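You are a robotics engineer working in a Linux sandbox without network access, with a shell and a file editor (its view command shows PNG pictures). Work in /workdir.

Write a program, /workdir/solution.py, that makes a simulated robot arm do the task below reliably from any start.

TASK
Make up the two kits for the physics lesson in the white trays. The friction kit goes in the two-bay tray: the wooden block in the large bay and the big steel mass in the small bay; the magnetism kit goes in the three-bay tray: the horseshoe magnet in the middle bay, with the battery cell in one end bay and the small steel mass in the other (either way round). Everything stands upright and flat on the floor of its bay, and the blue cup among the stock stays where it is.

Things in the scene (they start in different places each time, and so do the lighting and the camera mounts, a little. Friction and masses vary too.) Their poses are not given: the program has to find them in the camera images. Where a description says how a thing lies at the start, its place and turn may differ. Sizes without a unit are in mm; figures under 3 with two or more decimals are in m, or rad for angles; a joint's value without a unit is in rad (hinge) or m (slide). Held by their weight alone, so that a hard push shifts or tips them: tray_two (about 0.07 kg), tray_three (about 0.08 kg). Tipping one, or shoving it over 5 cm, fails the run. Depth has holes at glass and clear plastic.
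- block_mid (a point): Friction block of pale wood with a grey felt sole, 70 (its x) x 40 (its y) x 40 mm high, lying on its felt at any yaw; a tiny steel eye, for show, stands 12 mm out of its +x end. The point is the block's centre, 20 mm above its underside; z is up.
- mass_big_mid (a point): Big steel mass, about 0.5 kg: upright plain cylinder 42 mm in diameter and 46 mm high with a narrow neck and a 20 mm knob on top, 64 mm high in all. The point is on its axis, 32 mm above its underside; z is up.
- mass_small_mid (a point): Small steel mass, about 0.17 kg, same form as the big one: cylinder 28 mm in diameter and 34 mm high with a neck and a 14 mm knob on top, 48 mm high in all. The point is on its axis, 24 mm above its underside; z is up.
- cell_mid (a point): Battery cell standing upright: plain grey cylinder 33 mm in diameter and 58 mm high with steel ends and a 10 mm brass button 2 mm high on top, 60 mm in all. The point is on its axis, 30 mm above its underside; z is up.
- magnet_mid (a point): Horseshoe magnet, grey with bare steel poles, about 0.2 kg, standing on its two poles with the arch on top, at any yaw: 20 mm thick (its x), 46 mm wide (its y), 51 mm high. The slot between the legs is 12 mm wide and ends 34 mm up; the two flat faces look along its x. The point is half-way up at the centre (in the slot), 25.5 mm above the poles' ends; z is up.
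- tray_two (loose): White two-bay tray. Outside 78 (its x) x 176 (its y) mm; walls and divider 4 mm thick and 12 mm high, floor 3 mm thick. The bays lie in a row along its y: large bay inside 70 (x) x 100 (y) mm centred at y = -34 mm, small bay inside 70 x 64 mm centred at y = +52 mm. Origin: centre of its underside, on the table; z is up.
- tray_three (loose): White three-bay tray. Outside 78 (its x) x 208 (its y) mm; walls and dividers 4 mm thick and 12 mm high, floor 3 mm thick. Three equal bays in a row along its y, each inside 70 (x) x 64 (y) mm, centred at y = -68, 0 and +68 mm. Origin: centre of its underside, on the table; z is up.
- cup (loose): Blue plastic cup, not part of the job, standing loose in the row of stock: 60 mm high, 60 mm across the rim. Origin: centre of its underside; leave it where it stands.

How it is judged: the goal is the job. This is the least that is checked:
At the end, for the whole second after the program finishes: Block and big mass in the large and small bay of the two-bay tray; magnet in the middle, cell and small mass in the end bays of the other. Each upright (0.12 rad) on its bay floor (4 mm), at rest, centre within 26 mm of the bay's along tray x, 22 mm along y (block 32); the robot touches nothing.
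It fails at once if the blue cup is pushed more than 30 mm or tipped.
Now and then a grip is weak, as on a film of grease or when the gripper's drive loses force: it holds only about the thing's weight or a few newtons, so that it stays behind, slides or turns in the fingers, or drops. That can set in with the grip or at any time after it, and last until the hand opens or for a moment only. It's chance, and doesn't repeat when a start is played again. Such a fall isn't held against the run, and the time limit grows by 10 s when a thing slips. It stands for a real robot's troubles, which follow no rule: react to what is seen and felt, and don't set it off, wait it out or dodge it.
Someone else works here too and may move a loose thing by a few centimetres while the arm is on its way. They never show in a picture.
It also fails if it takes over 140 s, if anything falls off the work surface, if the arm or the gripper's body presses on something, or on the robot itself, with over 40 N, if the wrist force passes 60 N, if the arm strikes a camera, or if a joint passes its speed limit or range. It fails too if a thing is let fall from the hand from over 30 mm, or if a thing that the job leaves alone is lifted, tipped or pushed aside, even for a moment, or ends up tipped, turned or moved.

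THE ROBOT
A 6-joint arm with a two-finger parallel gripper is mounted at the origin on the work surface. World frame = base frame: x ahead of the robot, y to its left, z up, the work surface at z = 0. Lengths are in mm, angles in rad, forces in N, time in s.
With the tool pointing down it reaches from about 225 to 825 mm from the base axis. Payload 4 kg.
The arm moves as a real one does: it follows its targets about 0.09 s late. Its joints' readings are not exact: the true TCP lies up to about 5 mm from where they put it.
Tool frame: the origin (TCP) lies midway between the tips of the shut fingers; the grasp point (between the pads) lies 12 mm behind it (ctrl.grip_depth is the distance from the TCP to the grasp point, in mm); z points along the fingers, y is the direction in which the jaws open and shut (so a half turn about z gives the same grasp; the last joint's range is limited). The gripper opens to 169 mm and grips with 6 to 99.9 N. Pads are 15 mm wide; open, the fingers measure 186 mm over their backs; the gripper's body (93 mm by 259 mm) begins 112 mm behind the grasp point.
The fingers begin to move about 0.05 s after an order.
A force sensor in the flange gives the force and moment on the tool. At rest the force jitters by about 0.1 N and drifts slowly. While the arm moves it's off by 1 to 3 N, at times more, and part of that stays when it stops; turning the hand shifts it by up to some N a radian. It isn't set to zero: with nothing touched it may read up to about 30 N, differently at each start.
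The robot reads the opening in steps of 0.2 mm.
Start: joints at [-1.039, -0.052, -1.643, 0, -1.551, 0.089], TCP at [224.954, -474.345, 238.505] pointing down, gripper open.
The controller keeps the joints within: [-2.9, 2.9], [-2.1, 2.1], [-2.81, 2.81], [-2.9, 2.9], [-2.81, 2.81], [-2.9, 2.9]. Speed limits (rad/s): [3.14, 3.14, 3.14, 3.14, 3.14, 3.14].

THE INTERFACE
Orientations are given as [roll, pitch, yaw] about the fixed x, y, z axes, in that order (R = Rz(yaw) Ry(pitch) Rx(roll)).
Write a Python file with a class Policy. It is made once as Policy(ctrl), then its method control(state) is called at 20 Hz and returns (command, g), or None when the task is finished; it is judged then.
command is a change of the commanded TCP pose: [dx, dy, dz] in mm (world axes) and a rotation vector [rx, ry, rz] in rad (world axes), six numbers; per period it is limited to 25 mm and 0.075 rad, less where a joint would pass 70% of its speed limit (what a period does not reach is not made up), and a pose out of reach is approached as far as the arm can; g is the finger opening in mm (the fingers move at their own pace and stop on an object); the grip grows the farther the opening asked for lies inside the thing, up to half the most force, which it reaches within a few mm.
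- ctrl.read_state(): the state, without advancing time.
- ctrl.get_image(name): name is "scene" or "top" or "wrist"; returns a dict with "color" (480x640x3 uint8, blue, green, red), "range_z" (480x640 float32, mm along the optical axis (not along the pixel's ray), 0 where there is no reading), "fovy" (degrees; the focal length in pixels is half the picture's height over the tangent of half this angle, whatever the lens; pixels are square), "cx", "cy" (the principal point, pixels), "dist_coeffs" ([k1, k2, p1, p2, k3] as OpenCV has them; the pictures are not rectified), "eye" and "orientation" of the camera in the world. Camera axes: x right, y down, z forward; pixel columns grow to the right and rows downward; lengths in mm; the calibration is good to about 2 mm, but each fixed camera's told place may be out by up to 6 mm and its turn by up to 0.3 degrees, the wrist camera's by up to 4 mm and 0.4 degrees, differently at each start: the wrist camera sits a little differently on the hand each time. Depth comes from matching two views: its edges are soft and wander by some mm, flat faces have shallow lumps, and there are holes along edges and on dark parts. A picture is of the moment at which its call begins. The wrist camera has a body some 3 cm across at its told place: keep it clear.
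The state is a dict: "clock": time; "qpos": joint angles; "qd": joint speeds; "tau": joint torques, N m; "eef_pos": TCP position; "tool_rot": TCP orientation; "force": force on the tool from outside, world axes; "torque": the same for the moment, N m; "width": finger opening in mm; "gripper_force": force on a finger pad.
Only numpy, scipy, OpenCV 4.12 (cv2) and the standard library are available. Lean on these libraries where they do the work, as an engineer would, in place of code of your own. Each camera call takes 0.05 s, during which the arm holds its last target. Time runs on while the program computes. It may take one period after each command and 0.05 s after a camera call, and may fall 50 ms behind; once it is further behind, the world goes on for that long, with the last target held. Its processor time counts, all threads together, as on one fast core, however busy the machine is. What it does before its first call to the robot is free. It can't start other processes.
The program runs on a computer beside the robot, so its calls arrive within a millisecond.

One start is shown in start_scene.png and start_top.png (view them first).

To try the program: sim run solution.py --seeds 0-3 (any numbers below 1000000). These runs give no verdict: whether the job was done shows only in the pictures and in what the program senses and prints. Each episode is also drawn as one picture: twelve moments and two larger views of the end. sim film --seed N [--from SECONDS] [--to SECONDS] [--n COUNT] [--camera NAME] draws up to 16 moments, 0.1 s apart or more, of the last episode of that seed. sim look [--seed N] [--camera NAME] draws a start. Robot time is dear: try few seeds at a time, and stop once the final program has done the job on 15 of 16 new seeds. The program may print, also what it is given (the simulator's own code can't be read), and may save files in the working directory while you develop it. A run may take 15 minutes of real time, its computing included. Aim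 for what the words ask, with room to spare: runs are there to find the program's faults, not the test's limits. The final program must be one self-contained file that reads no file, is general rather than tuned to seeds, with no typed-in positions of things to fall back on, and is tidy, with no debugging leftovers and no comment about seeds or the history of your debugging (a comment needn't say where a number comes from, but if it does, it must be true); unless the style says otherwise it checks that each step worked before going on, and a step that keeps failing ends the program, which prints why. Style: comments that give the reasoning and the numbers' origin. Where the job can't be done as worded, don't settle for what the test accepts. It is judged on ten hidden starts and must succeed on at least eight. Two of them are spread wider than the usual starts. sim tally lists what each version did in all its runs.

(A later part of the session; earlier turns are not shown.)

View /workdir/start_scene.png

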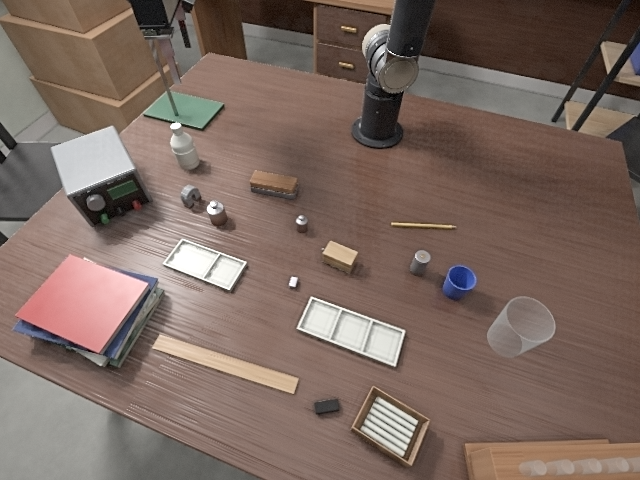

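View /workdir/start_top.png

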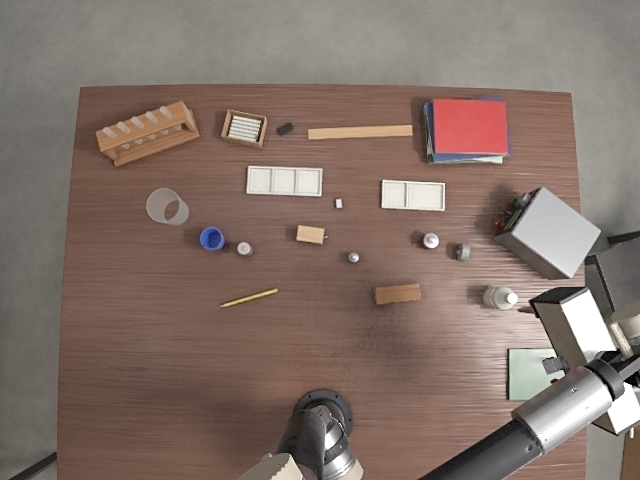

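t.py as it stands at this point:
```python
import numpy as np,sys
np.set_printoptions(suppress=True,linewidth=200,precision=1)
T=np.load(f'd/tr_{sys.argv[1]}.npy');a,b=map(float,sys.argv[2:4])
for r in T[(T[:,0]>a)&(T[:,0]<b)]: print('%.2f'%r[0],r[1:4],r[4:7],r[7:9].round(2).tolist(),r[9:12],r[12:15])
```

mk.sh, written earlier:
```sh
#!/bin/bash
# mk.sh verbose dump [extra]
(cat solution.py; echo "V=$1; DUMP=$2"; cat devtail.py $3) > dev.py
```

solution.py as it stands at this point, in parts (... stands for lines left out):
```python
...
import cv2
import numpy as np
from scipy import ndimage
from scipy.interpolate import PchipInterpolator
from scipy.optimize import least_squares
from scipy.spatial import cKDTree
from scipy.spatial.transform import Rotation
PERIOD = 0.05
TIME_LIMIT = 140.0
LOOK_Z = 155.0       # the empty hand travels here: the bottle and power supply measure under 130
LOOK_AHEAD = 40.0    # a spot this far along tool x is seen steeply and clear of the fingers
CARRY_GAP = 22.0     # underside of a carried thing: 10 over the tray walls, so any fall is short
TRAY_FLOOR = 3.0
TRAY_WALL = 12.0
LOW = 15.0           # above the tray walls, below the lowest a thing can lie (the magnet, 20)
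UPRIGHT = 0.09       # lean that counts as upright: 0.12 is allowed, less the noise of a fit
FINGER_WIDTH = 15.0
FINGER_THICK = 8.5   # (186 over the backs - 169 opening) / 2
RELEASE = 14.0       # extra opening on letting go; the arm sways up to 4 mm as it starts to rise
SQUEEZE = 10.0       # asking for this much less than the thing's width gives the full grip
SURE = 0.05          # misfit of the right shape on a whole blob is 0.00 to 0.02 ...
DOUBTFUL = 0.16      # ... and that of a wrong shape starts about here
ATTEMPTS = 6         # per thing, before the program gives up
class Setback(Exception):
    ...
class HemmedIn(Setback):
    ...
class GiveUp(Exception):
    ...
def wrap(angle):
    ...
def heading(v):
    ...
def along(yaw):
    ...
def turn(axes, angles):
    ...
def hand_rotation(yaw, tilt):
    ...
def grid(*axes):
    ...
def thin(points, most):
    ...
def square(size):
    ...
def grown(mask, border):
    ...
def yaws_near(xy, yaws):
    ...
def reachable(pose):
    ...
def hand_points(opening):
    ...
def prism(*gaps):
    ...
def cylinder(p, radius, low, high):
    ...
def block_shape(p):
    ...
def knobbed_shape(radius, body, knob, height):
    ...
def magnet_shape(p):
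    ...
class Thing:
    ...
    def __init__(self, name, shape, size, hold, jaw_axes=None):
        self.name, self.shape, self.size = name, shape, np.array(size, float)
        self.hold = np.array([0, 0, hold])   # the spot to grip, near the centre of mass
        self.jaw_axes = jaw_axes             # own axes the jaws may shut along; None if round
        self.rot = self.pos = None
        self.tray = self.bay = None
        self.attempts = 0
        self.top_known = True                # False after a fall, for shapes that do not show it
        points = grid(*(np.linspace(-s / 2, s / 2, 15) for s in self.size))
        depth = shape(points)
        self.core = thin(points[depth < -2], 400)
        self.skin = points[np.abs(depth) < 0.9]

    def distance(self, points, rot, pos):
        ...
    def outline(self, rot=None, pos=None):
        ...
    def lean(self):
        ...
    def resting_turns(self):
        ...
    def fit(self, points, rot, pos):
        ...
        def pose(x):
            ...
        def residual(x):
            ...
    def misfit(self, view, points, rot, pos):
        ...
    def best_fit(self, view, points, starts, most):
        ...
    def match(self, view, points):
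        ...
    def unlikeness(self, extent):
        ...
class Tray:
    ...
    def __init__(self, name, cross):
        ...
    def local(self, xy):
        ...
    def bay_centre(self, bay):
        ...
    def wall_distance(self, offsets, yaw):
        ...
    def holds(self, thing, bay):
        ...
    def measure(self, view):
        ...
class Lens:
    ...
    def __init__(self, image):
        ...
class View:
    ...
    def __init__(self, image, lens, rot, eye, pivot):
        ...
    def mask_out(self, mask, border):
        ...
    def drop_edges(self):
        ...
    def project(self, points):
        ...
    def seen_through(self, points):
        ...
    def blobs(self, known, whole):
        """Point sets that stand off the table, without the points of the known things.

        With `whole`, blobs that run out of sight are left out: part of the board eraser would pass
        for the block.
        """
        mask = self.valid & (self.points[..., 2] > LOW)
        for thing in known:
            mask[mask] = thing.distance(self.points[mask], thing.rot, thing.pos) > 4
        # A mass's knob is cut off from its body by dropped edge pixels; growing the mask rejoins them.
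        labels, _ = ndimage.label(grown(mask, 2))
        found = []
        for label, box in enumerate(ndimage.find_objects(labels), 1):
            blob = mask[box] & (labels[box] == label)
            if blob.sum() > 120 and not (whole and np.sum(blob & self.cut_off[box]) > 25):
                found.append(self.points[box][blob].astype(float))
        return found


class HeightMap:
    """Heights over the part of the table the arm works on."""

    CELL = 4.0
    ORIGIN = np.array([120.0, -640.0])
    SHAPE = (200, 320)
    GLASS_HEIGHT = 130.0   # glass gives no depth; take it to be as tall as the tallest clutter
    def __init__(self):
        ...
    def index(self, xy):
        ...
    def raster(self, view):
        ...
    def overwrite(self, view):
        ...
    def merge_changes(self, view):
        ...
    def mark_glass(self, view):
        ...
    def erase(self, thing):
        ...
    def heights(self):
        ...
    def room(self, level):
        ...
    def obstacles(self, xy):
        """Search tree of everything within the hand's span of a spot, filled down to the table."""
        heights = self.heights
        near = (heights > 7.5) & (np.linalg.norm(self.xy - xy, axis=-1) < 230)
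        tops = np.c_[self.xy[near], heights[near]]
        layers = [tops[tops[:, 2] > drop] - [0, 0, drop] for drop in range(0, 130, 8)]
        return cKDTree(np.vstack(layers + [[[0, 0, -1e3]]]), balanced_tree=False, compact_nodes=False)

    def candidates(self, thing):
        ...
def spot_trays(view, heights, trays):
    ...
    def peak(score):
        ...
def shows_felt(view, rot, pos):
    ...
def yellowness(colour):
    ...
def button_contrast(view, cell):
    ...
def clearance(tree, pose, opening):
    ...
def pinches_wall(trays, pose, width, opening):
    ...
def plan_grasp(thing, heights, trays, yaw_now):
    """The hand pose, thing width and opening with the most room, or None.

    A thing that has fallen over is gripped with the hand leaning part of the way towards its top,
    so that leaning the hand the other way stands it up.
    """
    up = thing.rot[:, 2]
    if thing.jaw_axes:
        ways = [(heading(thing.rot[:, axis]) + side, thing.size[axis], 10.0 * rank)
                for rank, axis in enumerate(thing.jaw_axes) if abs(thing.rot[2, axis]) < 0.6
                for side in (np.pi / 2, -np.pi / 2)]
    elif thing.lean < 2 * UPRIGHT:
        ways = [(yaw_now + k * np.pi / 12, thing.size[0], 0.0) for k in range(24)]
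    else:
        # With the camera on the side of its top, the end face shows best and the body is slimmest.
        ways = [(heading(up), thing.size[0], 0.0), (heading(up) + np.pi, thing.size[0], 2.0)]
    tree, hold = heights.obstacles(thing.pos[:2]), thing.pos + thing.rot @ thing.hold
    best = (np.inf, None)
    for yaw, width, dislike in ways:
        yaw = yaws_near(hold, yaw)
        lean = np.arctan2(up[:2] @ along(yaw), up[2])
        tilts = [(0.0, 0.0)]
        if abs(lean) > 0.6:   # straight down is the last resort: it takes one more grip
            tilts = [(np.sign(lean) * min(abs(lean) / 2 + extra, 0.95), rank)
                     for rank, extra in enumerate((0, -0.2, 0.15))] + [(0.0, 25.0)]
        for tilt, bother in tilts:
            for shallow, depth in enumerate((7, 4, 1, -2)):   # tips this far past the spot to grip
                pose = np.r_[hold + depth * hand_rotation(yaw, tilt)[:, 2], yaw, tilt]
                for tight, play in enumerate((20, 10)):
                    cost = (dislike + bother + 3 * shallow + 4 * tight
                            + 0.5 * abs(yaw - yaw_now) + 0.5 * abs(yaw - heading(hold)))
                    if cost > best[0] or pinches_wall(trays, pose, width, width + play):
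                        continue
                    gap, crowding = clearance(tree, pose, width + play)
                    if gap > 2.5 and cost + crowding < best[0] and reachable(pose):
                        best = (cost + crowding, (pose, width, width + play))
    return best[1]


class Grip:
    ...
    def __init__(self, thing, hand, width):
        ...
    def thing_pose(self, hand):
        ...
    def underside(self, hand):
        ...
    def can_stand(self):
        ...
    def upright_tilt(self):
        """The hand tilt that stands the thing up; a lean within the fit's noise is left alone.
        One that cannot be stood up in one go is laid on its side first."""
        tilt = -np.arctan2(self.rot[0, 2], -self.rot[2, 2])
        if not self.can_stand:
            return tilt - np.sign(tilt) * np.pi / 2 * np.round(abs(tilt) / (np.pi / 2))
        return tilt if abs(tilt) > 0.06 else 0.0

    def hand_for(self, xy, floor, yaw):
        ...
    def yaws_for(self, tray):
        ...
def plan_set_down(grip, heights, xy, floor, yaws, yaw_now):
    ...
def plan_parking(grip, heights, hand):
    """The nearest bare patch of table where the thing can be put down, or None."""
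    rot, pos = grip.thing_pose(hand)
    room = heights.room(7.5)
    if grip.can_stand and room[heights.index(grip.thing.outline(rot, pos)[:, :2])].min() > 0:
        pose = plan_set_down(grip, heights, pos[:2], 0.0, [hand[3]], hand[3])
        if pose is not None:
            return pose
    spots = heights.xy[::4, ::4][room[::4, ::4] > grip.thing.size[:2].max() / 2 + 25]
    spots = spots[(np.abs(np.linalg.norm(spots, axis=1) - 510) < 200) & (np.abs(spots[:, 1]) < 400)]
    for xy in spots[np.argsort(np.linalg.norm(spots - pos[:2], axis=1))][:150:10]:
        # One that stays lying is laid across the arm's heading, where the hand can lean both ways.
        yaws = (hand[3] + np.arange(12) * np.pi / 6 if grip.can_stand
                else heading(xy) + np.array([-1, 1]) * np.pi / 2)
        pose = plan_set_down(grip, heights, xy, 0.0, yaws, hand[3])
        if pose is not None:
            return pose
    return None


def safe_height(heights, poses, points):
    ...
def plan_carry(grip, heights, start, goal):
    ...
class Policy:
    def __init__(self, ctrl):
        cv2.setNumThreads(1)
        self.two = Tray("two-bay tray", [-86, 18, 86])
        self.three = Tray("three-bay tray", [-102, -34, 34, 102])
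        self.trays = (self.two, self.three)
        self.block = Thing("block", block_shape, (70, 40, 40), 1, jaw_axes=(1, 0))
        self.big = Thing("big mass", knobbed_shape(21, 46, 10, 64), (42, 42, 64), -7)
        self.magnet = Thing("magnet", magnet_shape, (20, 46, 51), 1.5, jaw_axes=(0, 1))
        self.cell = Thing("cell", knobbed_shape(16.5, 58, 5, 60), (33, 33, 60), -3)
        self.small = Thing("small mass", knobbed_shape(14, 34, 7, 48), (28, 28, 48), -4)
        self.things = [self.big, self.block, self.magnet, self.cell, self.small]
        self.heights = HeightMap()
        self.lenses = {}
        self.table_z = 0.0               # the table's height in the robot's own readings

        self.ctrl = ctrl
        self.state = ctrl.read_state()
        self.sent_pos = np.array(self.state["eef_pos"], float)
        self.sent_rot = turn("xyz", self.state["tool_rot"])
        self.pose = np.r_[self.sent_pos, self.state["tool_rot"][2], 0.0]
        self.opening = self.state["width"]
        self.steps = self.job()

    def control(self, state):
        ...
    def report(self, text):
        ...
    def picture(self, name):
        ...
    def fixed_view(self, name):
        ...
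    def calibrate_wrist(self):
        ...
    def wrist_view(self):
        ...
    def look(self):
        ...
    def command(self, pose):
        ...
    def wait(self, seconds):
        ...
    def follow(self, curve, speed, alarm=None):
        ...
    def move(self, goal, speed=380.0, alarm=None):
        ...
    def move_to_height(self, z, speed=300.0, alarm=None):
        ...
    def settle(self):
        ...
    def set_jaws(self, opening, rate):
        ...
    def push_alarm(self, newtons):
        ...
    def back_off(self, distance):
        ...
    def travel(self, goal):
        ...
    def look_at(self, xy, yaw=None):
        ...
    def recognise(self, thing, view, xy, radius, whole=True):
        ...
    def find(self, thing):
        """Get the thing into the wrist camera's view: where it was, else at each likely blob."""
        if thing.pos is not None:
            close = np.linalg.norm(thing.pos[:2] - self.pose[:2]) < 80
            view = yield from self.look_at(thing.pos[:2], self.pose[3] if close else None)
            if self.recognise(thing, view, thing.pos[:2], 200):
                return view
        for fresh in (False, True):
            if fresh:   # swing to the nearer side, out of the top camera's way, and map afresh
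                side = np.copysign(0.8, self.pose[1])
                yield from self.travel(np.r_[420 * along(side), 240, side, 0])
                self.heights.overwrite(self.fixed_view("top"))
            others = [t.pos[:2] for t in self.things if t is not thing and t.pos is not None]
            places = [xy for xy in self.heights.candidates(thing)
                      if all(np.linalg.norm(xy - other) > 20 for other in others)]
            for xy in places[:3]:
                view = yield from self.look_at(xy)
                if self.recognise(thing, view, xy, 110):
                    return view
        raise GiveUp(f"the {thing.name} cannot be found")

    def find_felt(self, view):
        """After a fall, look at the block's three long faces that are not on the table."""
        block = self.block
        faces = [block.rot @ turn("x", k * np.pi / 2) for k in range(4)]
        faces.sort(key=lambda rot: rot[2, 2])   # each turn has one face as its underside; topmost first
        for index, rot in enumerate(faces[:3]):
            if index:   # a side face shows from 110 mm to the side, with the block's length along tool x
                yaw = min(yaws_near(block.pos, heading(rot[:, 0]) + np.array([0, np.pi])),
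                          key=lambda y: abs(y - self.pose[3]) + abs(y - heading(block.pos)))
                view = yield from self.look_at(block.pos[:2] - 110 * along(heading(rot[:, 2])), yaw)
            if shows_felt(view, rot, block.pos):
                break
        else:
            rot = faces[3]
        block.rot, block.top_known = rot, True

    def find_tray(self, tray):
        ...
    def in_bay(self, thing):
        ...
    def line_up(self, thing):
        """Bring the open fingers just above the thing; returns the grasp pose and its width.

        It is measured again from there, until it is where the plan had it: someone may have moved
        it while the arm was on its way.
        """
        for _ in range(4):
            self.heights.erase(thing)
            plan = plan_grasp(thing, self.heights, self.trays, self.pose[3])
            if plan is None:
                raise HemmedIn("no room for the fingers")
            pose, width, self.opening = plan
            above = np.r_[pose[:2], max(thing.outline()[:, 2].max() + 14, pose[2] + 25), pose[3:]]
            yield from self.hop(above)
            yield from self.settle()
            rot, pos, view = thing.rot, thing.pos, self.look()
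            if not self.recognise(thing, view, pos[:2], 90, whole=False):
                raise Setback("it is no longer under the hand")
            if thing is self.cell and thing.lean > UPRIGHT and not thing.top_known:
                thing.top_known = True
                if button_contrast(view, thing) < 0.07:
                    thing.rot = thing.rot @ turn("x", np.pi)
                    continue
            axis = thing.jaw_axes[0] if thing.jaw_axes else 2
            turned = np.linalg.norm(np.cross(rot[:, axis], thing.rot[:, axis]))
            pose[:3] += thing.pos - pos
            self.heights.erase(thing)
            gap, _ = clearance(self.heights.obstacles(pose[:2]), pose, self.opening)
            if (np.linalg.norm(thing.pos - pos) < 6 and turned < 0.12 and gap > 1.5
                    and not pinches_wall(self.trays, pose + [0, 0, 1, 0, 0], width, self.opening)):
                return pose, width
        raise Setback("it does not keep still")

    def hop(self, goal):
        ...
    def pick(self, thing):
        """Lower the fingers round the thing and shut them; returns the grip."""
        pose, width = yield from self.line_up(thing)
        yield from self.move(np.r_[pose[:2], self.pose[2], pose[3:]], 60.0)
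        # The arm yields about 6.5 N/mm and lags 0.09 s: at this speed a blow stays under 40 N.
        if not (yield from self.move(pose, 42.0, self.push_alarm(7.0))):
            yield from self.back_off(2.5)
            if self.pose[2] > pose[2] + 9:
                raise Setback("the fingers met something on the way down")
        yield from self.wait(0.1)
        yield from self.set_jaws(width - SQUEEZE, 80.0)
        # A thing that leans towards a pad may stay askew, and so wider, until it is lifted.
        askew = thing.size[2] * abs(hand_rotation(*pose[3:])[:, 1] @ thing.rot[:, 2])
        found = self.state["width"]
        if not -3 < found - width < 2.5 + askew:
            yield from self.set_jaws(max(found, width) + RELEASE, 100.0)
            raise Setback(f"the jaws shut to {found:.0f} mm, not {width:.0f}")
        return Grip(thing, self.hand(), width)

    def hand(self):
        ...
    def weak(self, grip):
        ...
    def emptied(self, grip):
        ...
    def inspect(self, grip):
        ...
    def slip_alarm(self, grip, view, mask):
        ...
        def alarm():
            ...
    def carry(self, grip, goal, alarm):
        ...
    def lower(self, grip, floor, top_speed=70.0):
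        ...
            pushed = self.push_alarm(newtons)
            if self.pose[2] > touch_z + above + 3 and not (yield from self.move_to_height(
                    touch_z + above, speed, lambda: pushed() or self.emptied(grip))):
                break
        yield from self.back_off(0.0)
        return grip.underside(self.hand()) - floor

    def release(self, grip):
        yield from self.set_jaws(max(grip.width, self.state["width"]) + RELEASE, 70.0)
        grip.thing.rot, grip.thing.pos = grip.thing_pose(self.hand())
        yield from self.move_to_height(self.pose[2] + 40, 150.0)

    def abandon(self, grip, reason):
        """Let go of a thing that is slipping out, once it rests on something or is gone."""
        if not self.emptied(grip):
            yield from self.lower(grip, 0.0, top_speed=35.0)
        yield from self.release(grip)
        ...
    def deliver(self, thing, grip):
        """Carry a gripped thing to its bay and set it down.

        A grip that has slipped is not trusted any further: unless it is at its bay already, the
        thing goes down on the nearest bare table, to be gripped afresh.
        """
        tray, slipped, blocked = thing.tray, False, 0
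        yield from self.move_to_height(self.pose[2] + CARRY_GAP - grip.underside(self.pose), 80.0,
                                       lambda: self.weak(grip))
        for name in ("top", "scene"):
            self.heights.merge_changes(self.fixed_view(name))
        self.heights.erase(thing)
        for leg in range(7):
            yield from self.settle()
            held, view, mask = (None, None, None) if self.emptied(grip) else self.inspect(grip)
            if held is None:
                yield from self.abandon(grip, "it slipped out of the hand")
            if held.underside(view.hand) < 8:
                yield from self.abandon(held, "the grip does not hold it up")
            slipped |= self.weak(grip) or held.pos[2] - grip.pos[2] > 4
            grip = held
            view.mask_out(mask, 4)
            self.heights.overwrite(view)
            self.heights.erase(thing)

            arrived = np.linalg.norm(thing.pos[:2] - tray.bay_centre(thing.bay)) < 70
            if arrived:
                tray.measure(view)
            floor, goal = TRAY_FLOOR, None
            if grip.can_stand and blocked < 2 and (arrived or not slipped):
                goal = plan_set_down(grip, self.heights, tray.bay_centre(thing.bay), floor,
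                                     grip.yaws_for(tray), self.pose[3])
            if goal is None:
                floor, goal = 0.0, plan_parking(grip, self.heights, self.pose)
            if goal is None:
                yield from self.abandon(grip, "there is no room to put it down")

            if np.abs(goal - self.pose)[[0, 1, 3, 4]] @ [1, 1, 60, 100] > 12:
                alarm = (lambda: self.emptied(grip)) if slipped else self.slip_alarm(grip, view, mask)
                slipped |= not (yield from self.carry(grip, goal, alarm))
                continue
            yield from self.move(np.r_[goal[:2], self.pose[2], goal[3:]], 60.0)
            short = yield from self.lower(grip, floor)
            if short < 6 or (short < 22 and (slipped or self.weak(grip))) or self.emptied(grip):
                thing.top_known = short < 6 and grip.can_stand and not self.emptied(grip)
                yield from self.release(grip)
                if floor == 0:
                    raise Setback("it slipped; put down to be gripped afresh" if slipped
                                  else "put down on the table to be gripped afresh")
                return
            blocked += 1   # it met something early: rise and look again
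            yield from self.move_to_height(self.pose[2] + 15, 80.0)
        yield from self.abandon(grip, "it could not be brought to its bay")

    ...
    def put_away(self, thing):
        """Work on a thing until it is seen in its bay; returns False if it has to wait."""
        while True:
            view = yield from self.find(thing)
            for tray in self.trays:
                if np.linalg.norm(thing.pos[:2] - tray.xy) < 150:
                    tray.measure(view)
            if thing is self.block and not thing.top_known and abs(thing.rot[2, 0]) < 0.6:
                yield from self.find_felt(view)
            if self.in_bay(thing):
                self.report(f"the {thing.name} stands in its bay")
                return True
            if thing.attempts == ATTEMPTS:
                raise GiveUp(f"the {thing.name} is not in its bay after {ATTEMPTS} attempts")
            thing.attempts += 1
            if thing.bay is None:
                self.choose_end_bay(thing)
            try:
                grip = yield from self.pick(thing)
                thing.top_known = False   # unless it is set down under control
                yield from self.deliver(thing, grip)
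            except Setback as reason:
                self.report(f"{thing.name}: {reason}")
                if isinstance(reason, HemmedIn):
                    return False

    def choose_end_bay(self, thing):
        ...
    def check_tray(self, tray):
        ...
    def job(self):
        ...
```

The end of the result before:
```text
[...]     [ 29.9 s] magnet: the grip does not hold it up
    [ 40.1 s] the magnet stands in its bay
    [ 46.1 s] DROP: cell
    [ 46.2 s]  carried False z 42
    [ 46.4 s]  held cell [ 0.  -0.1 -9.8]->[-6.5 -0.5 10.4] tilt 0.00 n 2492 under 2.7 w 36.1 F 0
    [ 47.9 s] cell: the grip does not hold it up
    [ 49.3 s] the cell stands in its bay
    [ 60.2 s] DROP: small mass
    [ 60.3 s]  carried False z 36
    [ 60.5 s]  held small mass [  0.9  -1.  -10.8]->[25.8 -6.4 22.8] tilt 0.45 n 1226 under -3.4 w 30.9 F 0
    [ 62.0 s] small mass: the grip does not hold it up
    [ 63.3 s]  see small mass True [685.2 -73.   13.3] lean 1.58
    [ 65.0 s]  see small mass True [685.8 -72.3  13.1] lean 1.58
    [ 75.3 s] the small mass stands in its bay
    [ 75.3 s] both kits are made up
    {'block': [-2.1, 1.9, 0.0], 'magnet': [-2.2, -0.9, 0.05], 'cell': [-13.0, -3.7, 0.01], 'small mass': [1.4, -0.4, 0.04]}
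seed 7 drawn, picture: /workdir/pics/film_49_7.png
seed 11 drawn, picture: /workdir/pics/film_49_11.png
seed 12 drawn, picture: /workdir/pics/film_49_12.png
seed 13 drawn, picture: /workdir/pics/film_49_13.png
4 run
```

```bash
cd /workdir; python3 t.py 3.09 10.2 11.3 | cut -c1-6,62-; echo; python3 t.py 8.59 23.4 24.4| cut -c1-6,62-; echo;python3 t.py 4.81 23.2 24.2| cut -c1-6,62-; python3 -c "
import cv2;i=cv2.imread('pics/film_49_7.png');cv2.imwrite('m.png',cv2.resize(i[675:1000,:600],None,fx=2,fy=2))"
```

View /workdir/m.png

```text
10.23 3.7 -12.5   2. ] [39.5 51.1 30. ]
10.28 4.  -12.7   1.2] [39.9  8.9 30. ]
10.33 4.1 -12.5   1.4] [39.9  3.  30. ]
10.38 4.1 -13.    1.4] [39.9  2.6 30. ]
10.53 4.1 -12.6   1.7] [39.9  2.6 30. ]
10.58 4.1 -12.6   1.4] [39.9  2.6 30. ]
10.63 4.1 -12.9   1.6] [39.9  2.6 30. ]
10.68 4.2 -12.6   1.7] [39.9  2.6 30. ]
10.78 4.3 -12.9   1.4] [39.9  2.6 30. ]
10.83 4.  -12.8   1.7] [39.9  2.6 30. ]
10.88 4.2 -12.8   1.6] [39.9  2.6 30. ]
10.93 3.9 -12.8   1.7] [39.9  2.6 30. ]
10.98 4.1 -12.6   1.7] [39.9  2.6 30. ]
11.03 4.1 -13.3   1.7] [39.9  2.6 30. ]
11.08 4.2 -12.9   1.6] [39.9  2.6 30. ]
11.13 4.1 -12.9   1.8] [39.9  2.6 30. ]
11.18 4.4 -13.2   1.8] [39.9  2.6 30. ]
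11.23 4.  -12.7   1.4] [39.9  2.6 30. ]
11.28 3.5 -13.    0.6] [39.9  2.6 30. ]

23.42 .2  8.6 -5.9] [19.4 50.  10. ]
23.47 .9  8.3 -6.4] [19.4 50.  10. ]
23.52 .2  8.7 -5.8] [19.4 50.  10. ]
23.57 .1  8.5 -6. ] [19.8 19.5 10. ]
23.62 .1  8.6 -5.9] [19.8 14.3 10. ]
23.67 .1  8.7 -6. ] [19.8 13.8 10. ]
23.82 .2  8.8 -6.2] [19.8 13.7 10. ]
23.87 .1  8.5 -6.3] [19.8 13.7 10. ]
23.92 .1  8.3 -6.3] [19.8 13.7 10. ]
23.97 .   8.7 -6.3] [19.8 13.7 10. ]
24.07 .9  8.8 -6.2] [19.8 13.7 10. ]
24.12 .   8.8 -6.4] [19.8 13.7 10. ]
24.17 .2  8.5 -6.2] [19.4 50.  10. ]
24.22 .1  8.6 -6.3] [19.4 49.9 10. ]
24.27 .1  8.6 -6.3] [19.4 50.  10. ]
24.32 .2  8.7 -6.2] [19.4 50.  10. ]
24.37 .3  9.  -5.4] [19.4 50.  10. ]

23.23 .0] [ 3.9 15.  -3.4] [19.6 49.8 10. ]
23.28 .0] [ 3.8 14.6 -3.2] [19.8 21.  10. ]
23.33 .0] [ 3.6 14.5 -2.8] [19.9  7.4 10. ]
23.38 .0] [ 3.9 14.8 -3.2] [19.9  6.4 10. ]
23.53 .0] [ 4.  14.5 -3. ] [19.9  6.3 10. ]
23.58 .0] [ 3.7 14.4 -3.1] [19.9  6.3 10. ]
23.63 .0] [ 4.1 14.3 -3.6] [19.9  6.3 10. ]
23.68 .0] [ 4.3 14.8 -3.8] [19.9  6.3 10. ]
23.78 .0] [ 4.6 14.9 -4.1] [19.9  6.3 10. ]
23.83 .0] [ 4.6 15.  -4.4] [19.9  6.3 10. ]
23.88 .0] [ 4.7 15.1 -4.3] [19.9  6.3 10. ]
23.93 .0] [ 4.9 15.1 -4.2] [19.9  6.3 10. ]
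23.98 .0] [ 4.4 15.2 -4.3] [19.9  6.3 10. ]
24.03 .0] [ 4.8 15.  -4.4] [19.9  6.3 10. ]
24.08 .0] [ 4.7 15.1 -3.1] [19.9  6.3 10. ]
24.13 .0] [ 4.4 15.4 -2.9] [19.9  6.3 10. ]
24.18 .0] [ 4.  15.4 -3. ] [19.9  6.3 10. ]
```

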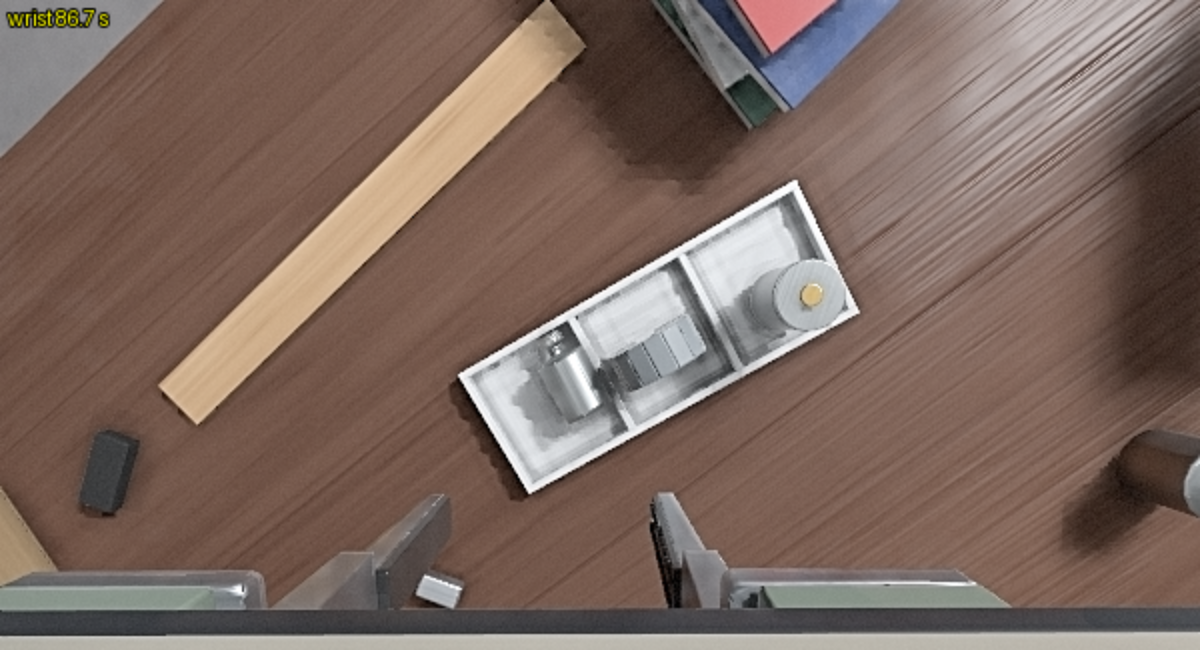

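```bash
cd /workdir; python3 - <<'E'
s=open('solution.py').read()
def rep(a,b):
    global s
    assert s.count(a)==1,(s.count(a),a); s=s.replace(a,b)
def between(a,b,new):
    global s
    i=s.index(a); j=s.index(b,i); s=s[:i]+new+s[j:]
rep("        self.things = [self.big, self.block, self.magnet, self.cell, self.small]\n",
"        # Round things go first: if one falls and rolls in its bay, no neighbour is in the way yet.\n        self.things = [self.big, self.block, self.small, self.cell, self.magnet]\n")
# end grip
rep('''        ways = [(heading(up), thing.size[0], 0.0), (heading(up) + np.pi, thing.size[0], 2.0)]
    tree, hold = heights.obstacles(thing.pos[:2]), thing.pos + thing.rot @ thing.hold
''','''        ways = [(heading(up), thing.size[0], 0.0), (heading(up) + np.pi, thing.size[0], 2.0)]
        if abs(up[2]) < 0.2:   # if its sides cannot be reached, lift it out by its ends
            ways += [(heading(up) + side, thing.size[2], 40.0) for side in (np.pi / 2, -np.pi / 2)]
    tree = heights.obstacles(thing.pos[:2])
''')
rep('''        yaw = yaws_near(hold, yaw)
        lean = np.arctan2(up[:2] @ along(yaw), up[2])
''','''        by_ends = width == thing.size[2] and not thing.jaw_axes
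        hold = thing.pos if by_ends else thing.pos + thing.rot @ thing.hold
        yaw = yaws_near(hold, yaw)
        lean = 0.0 if by_ends else np.arctan2(up[:2] @ along(yaw), up[2])
''')
rep('''        if not self.can_stand:
            return tilt''','''        if abs(self.rot[1, 2]) > 0.8:   # held by its ends: no tilt helps
            return 0.0
        if not self.can_stand:
            return tilt''')
rep('''    spots = heights.xy[::4''','''    top = heading(hand_rotation(0, grip.upright_tilt) @ grip.rot[:, 2])
    spots = heights.xy[::4''')
rep("else heading(xy) + np.array([-1, 1]) * np.pi / 2)","else heading(xy) - top + np.array([-1, 1]) * np.pi / 2)")
rep("askew = thing.size[2] * abs(hand_rotation(*pose[3:])[:, 1] @ thing.rot[:, 2])","askew = thing.size[2] * min(abs(hand_rotation(*pose[3:])[:, 1] @ thing.rot[:, 2]), 0.3)")
rep('''        tops = np.c_[self.xy[near], heights[near]]
''','''        heights[(heights > TRAY_WALL) & (heights <= LOW)] = TRAY_WALL   # the rest is noise on a wall
        tops = np.c_[self.xy[near], heights[near]]
''')
# flags
rep("        self.top_known = True                # False after a fall, for shapes that do not show it\n","")
rep("        self.lenses = {}\n","        self.lenses = {}\n        self.block_fell = False          # it may then lie on any of its long faces\n")
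rep('''thing.lean > UPRIGHT and not thing.top_known:
                thing.top_known = True
''','''thing.lean > UPRIGHT and not button_sought:
                button_sought = True
''')
rep('''        """
        for _ in range(4):
            self.heights.erase''','''        """
        button_sought = False
        for _ in range(4):
            self.heights.erase''')
rep("                thing.top_known = False   # unless it is set down under control\n","")
rep("                thing.top_known = short < 6 and grip.can_stand and not self.emptied(grip)\n","")
rep("block.rot, block.top_known = rot, True","block.rot, self.block_fell = rot, False")
rep("thing is self.block and not thing.top_known and","thing is self.block and self.block_fell and")
rep('''    def release(self, grip):
''','''    def release(self, grip):
        """Open the jaws and draw the fingers up."""
        if grip.thing is self.block and (self.emptied(grip) or abs(grip.underside(self.hand())) > 6):
            self.block_fell = True
''')
# search
between("        for fresh in (False, True):","    def find_felt",'''        for fresh in (False, True):
            if fresh:   # swing to the nearer side, out of the top camera's way, and map afresh
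                side = np.copysign(0.8, self.pose[1])
                yield from self.travel(np.r_[420 * along(side), 240, side, 0])
                self.heights.overwrite(self.fixed_view("top"))
            others = [t.pos[:2] for t in self.things if t is not thing and t.pos is not None]
            places = [xy for xy in self.heights.candidates(thing)
                      if all(np.linalg.norm(xy - other) > 20 for other in others)][:3]
            if fresh:   # then sweep the arm's reach, in views that overlap
                places += [radius * along(way * angle) for radius, way in ((420, 1), (560, -1), (700, 1))
                           for angle in (-0.5, 0, 0.5)]
            for xy in places:
                view = yield from self.look_at(xy)
                if self.recognise(thing, view, xy, 200):
                    return view
        raise GiveUp(f"the {thing.name} cannot be found")

''')
between("        # A mass's knob is cut off","class HeightMap",'''        # Dropped edge pixels part a mass's knob from its body; growing the mask rejoins them.  It
        # also joins things that touch, so a blob's larger pieces are offered as well.
        labels, _ = ndimage.label(grown(mask, 2))
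        found = []
        for label, box in enumerate(ndimage.find_objects(labels), 1):
            blob = mask[box] & (labels[box] == label)
            pieces, _ = ndimage.label(blob)
            sizes = np.bincount(pieces[blob])
            for part in [blob] + [pieces == k for k in np.flatnonzero((sizes > 400) & (sizes < 0.8 * blob.sum()))]:
                if part.sum() > 120 and not (whole and np.sum(part & self.cut_off[box]) > 25):
                    found.append(self.points[box][part].astype(float))
        return found


''')
open('solution.py','w').write(s)
E
./mk.sh 0 1; sim run dev.py --seeds 20-27
```

```text
seed 20: ran (87.28 s, 0.28 s of it while the program computed)
  peaks (forces smoothed over 0.04 s; joint_speed as a share of its limit): {'wrist_N': 6.83, 'joint_speed': 0.3}; upsets: ['block was moved 26 mm at 0.9 s']
  printed:
    tag 12.23
    cal [-0.2 -1.4  1.6]
    [ 16.9 s] the big mass stands in its bay
    [ 26.2 s]  carried False z 36
    [ 29.2 s] block: it slipped; put down to be gripped afresh
    [ 40.7 s] the block stands in its bay
    [ 55.4 s] the small mass stands in its bay
    [ 69.1 s] the cell stands in its bay
    [ 83.6 s] the magnet stands in its bay
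    [ 85.9 s] both kits are made up
    {'big mass': [-1.0, -1.8, 0.02], 'block': [-0.9, -2.5, 0.0], 'small mass': [-0.7, -1.9, 0.03], 'cell': [-1.7, -1.8, 0.0], 'magnet': [-0.6, -4.1, 0.04]}
seed 21: ran (75.58 s, 0.17 s of it while the program computed)
  peaks (forces smoothed over 0.04 s; joint_speed as a share of its limit): {'wrist_N': 7.09, 'joint_speed': 0.47}
  printed:
    tag 7.29
    cal [-1.3 -1.6  1.6]
    [  6.7 s]  see big mass True [446.3 -25.1  31.9] lean 0.07
    [ 16.5 s] the big mass stands in its bay
    [ 22.5 s]  held block [ 0.2 -1.5 -5.9]->[ 5.2 -0.5 -6. ] tilt 0.00 n 6445 under 21.8 w 39.9 F 49
    [ 30.9 s] the block stands in its bay
    [ 42.7 s] the small mass stands in its bay
    [ 55.9 s] the cell stands in its bay
    [ 70.3 s] the magnet stands in its bay
    [ 74.2 s] both kits are made up
    {'big mass': [-1.1, -1.5, 0.01], 'block': [-2.1, 4.4, 0.0], 'small mass': [-1.0, -0.9, 0.02], 'cell': [0.0, -0.7, 0.01], 'magnet': [-1.9, -1.4, 0.03]}
seed 22: ran (82.98 s, 0.38 s of it while the program computed)
  peaks (forces smoothed over 0.04 s; joint_speed as a share of its limit): {'wrist_N': 6.74, 'joint_speed': 0.39}
  printed:
    tag 4.64
    cal [ 1.4 -1.7 -1.8]
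    [ 19.8 s] the big mass stands in its bay
    [ 25.6 s]  held block [ 1.3  0.6 -5.8]->[ 7.4  0.2 -6.3] tilt 0.00 n 6817 under 0.2 w 40.1 F 1
    [ 27.6 s] block: the grip does not hold it up
    [ 32.9 s]  held block [ 1.4  0.5 -5.9]->[ 8.2  0.7 -6.3] tilt 0.00 n 6824 under 22.0 w 39.9 F 30
    [ 39.5 s] the block stands in its bay
    [ 52.0 s] the small mass stands in its bay
    [ 61.4 s]  carried False z 42
    [ 61.6 s]  held cell [  1.1  -0.4 -10.2]->[ 0.6 -0.1 -6.8] tilt 0.00 n 2659 under 19.1 w 32.2 F 50
    [ 66.5 s] the cell stands in its bay
    [ 79.2 s] the magnet stands in its bay
    [ 81.6 s] both kits are made up
    {'big mass': [-1.9, -0.6, 0.01], 'block': [-2.7, -6.9, 0.0], 'small mass': [0.8, 0.3, 0.03], 'cell': [-1.1, -1.3, 0.01], 'magnet': [0.2, -1.3, 0.04]}
seed 23: ran (82.84 s, 0.29 s of it while the program computed)
  peaks (forces smoothed over 0.04 s; joint_speed as a share of its limit): {'wrist_N': 7.49, 'joint_speed': 0.45}; upsets: ['block was moved 27 mm at 2.8 s']
  printed:
    tag 14.82
    cal [ 1.  -1.9  3.2]
    [  7.6 s]  see big mass True [ 569.5 -216.    31.9] lean 0.06
    [ 12.4 s] big mass: the grip does not hold it up
    [ 24.2 s] the big mass stands in its bay
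    [ 37.5 s] the block stands in its bay
    [ 49.5 s] the small mass stands in its bay
    [ 64.7 s] the cell stands in its bay
    [ 79.0 s] the magnet stands in its bay
    [ 81.4 s] both kits are made up
    {'big mass': [-1.9, -0.9, 0.01], 'block': [-0.8, -3.0, 0.01], 'small mass': [-0.4, -2.4, 0.05], 'cell': [-0.7, -1.3, 0.01], 'magnet': [0.2, 0.1, 0.01]}
seed 24: ran (86.49 s, 0.19 s of it while the program computed)
  peaks (forces smoothed over 0.04 s; joint_speed as a share of its limit): {'wrist_N': 7.0, 'joint_speed': 0.35}; upsets: ['block was moved 35 mm at 3.5 s']
  printed:
    tag 1.88
    cal [-3.3  1.9 -1.1]
    [ 17.8 s] the big mass stands in its bay
    [ 24.5 s]  carried False z 36
    [ 24.7 s]  held block [-0.8 -1.1 -5.9]->[ 0.9 -1.3 -3.4] tilt 0.00 n 6155 under 18.8 w 39.7 F 50
    [ 27.4 s] block: it slipped; put down to be gripped afresh
    [ 39.4 s] the block stands in its bay
    [ 51.3 s] the small mass stands in its bay
    [ 66.6 s] the cell stands in its bay
    [ 81.2 s] the magnet stands in its bay
    [ 85.1 s] both kits are made up
    {'big mass': [0.4, -0.9, 0.02], 'block': [-1.0, 0.8, 0.0], 'small mass': [1.1, -0.7, 0.02], 'cell': [-0.4, -2.8, 0.01], 'magnet': [-1.0, -1.5, 0.01]}
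seed 25: ran (80.54 s, 0.29 s of it while the program computed)
  peaks (forces smoothed over 0.04 s; joint_speed as a share of its limit): {'wrist_N': 7.29, 'joint_speed': 0.36}
  printed:
    tag 1.16
    cal [1.3 1.4 1.8]
    [ 16.8 s] the big mass stands in its bay
    [ 26.1 s] block: it slipped; put down to be gripped afresh
    [ 37.7 s] the block stands in its bay
    [ 50.3 s] the small mass stands in its bay
    [ 62.3 s] the cell stands in its bay
    [ 76.8 s] the magnet stands in its bay
    [ 79.1 s] both kits are made up
    {'big mass': [-0.4, -0.0, 0.02], 'block': [-2.7, -3.8, 0.0], 'small mass': [0.0, -2.4, 0.03], 'cell': [1.1, -1.9, 0.01], 'magnet': [0.5, -2.1, 0.04]}
seed 26: ran (79.6 s, 0.4 s of it while the program computed)
  peaks (forces smoothed over 0.04 s; joint_speed as a share of its limit): {'wrist_N': 8.05, 'joint_speed': 0.41}
  printed:
    tag 6.17
    cal [ 2.9 -0.3  1.3]
    [ 17.0 s] the big mass stands in its bay
    [ 25.0 s] block: the grip does not hold it up
    [ 39.3 s] the block stands in its bay
    [ 51.7 s] the small mass stands in its bay
    [ 63.6 s] the cell stands in its bay
    [ 76.3 s] the magnet stands in its bay
    [ 78.2 s] both kits are made up
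    {'big mass': [-1.1, 0.1, 0.02], 'block': [-1.3, 1.3, 0.0], 'small mass': [-0.2, -0.8, 0.02], 'cell': [-0.5, -2.3, 0.01], 'magnet': [-0.0, -1.6, 0.03]}
seed 27: ran (72.16 s, 0.21 s of it while the program computed)
  peaks (forces smoothed over 0.04 s; joint_speed as a share of its limit): {'wrist_N': 6.6, 'joint_speed': 0.3}; upsets: ['block was moved 32 mm at 1.9 s']
  printed:
    tag 3.18
    cal [-0.7 -3.9 -0.5]
    [  6.5 s]  see big mass True [561.6 241.7  31.8] lean 0.08
    [ 16.1 s] the big mass stands in its bay
    [ 27.9 s] the block stands in its bay
    [ 42.3 s] the small mass stands in its bay
    [ 47.8 s]  held cell [ 0.7 -1.2 -9.8]->[-0.2 -0.5 -6.3] tilt 0.00 n 2671 under 9.3 w 32.2 F 50
    [ 55.6 s] the cell stands in its bay
    [ 68.9 s] the magnet stands in its bay
    [ 70.8 s] both kits are made up
    {'big mass': [-1.5, -0.4, 0.01], 'block': [-2.4, -2.9, 0.01], 'small mass': [-1.7, -1.7, 0.04], 'cell': [-0.1, -1.8, 0.01], 'magnet': [-0.5, -1.3, 0.01]}
seed 20 drawn, picture: /workdir/pics/film_57_20.png
seed 21 drawn, picture: /workdir/pics/film_57_21.png
seed 22 drawn, picture: /workdir/pics/film_57_22.png
seed 23 drawn, picture: /workdir/pics/film_57_23.png
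seed 24 drawn, picture: /workdir/pics/film_57_24.png
seed 25 drawn, picture: /workdir/pics/film_57_25.png
seed 26 drawn, picture: /workdir/pics/film_57_26.png
seed 27 drawn, picture: /workdir/pics/film_57_27.png
8 run
```

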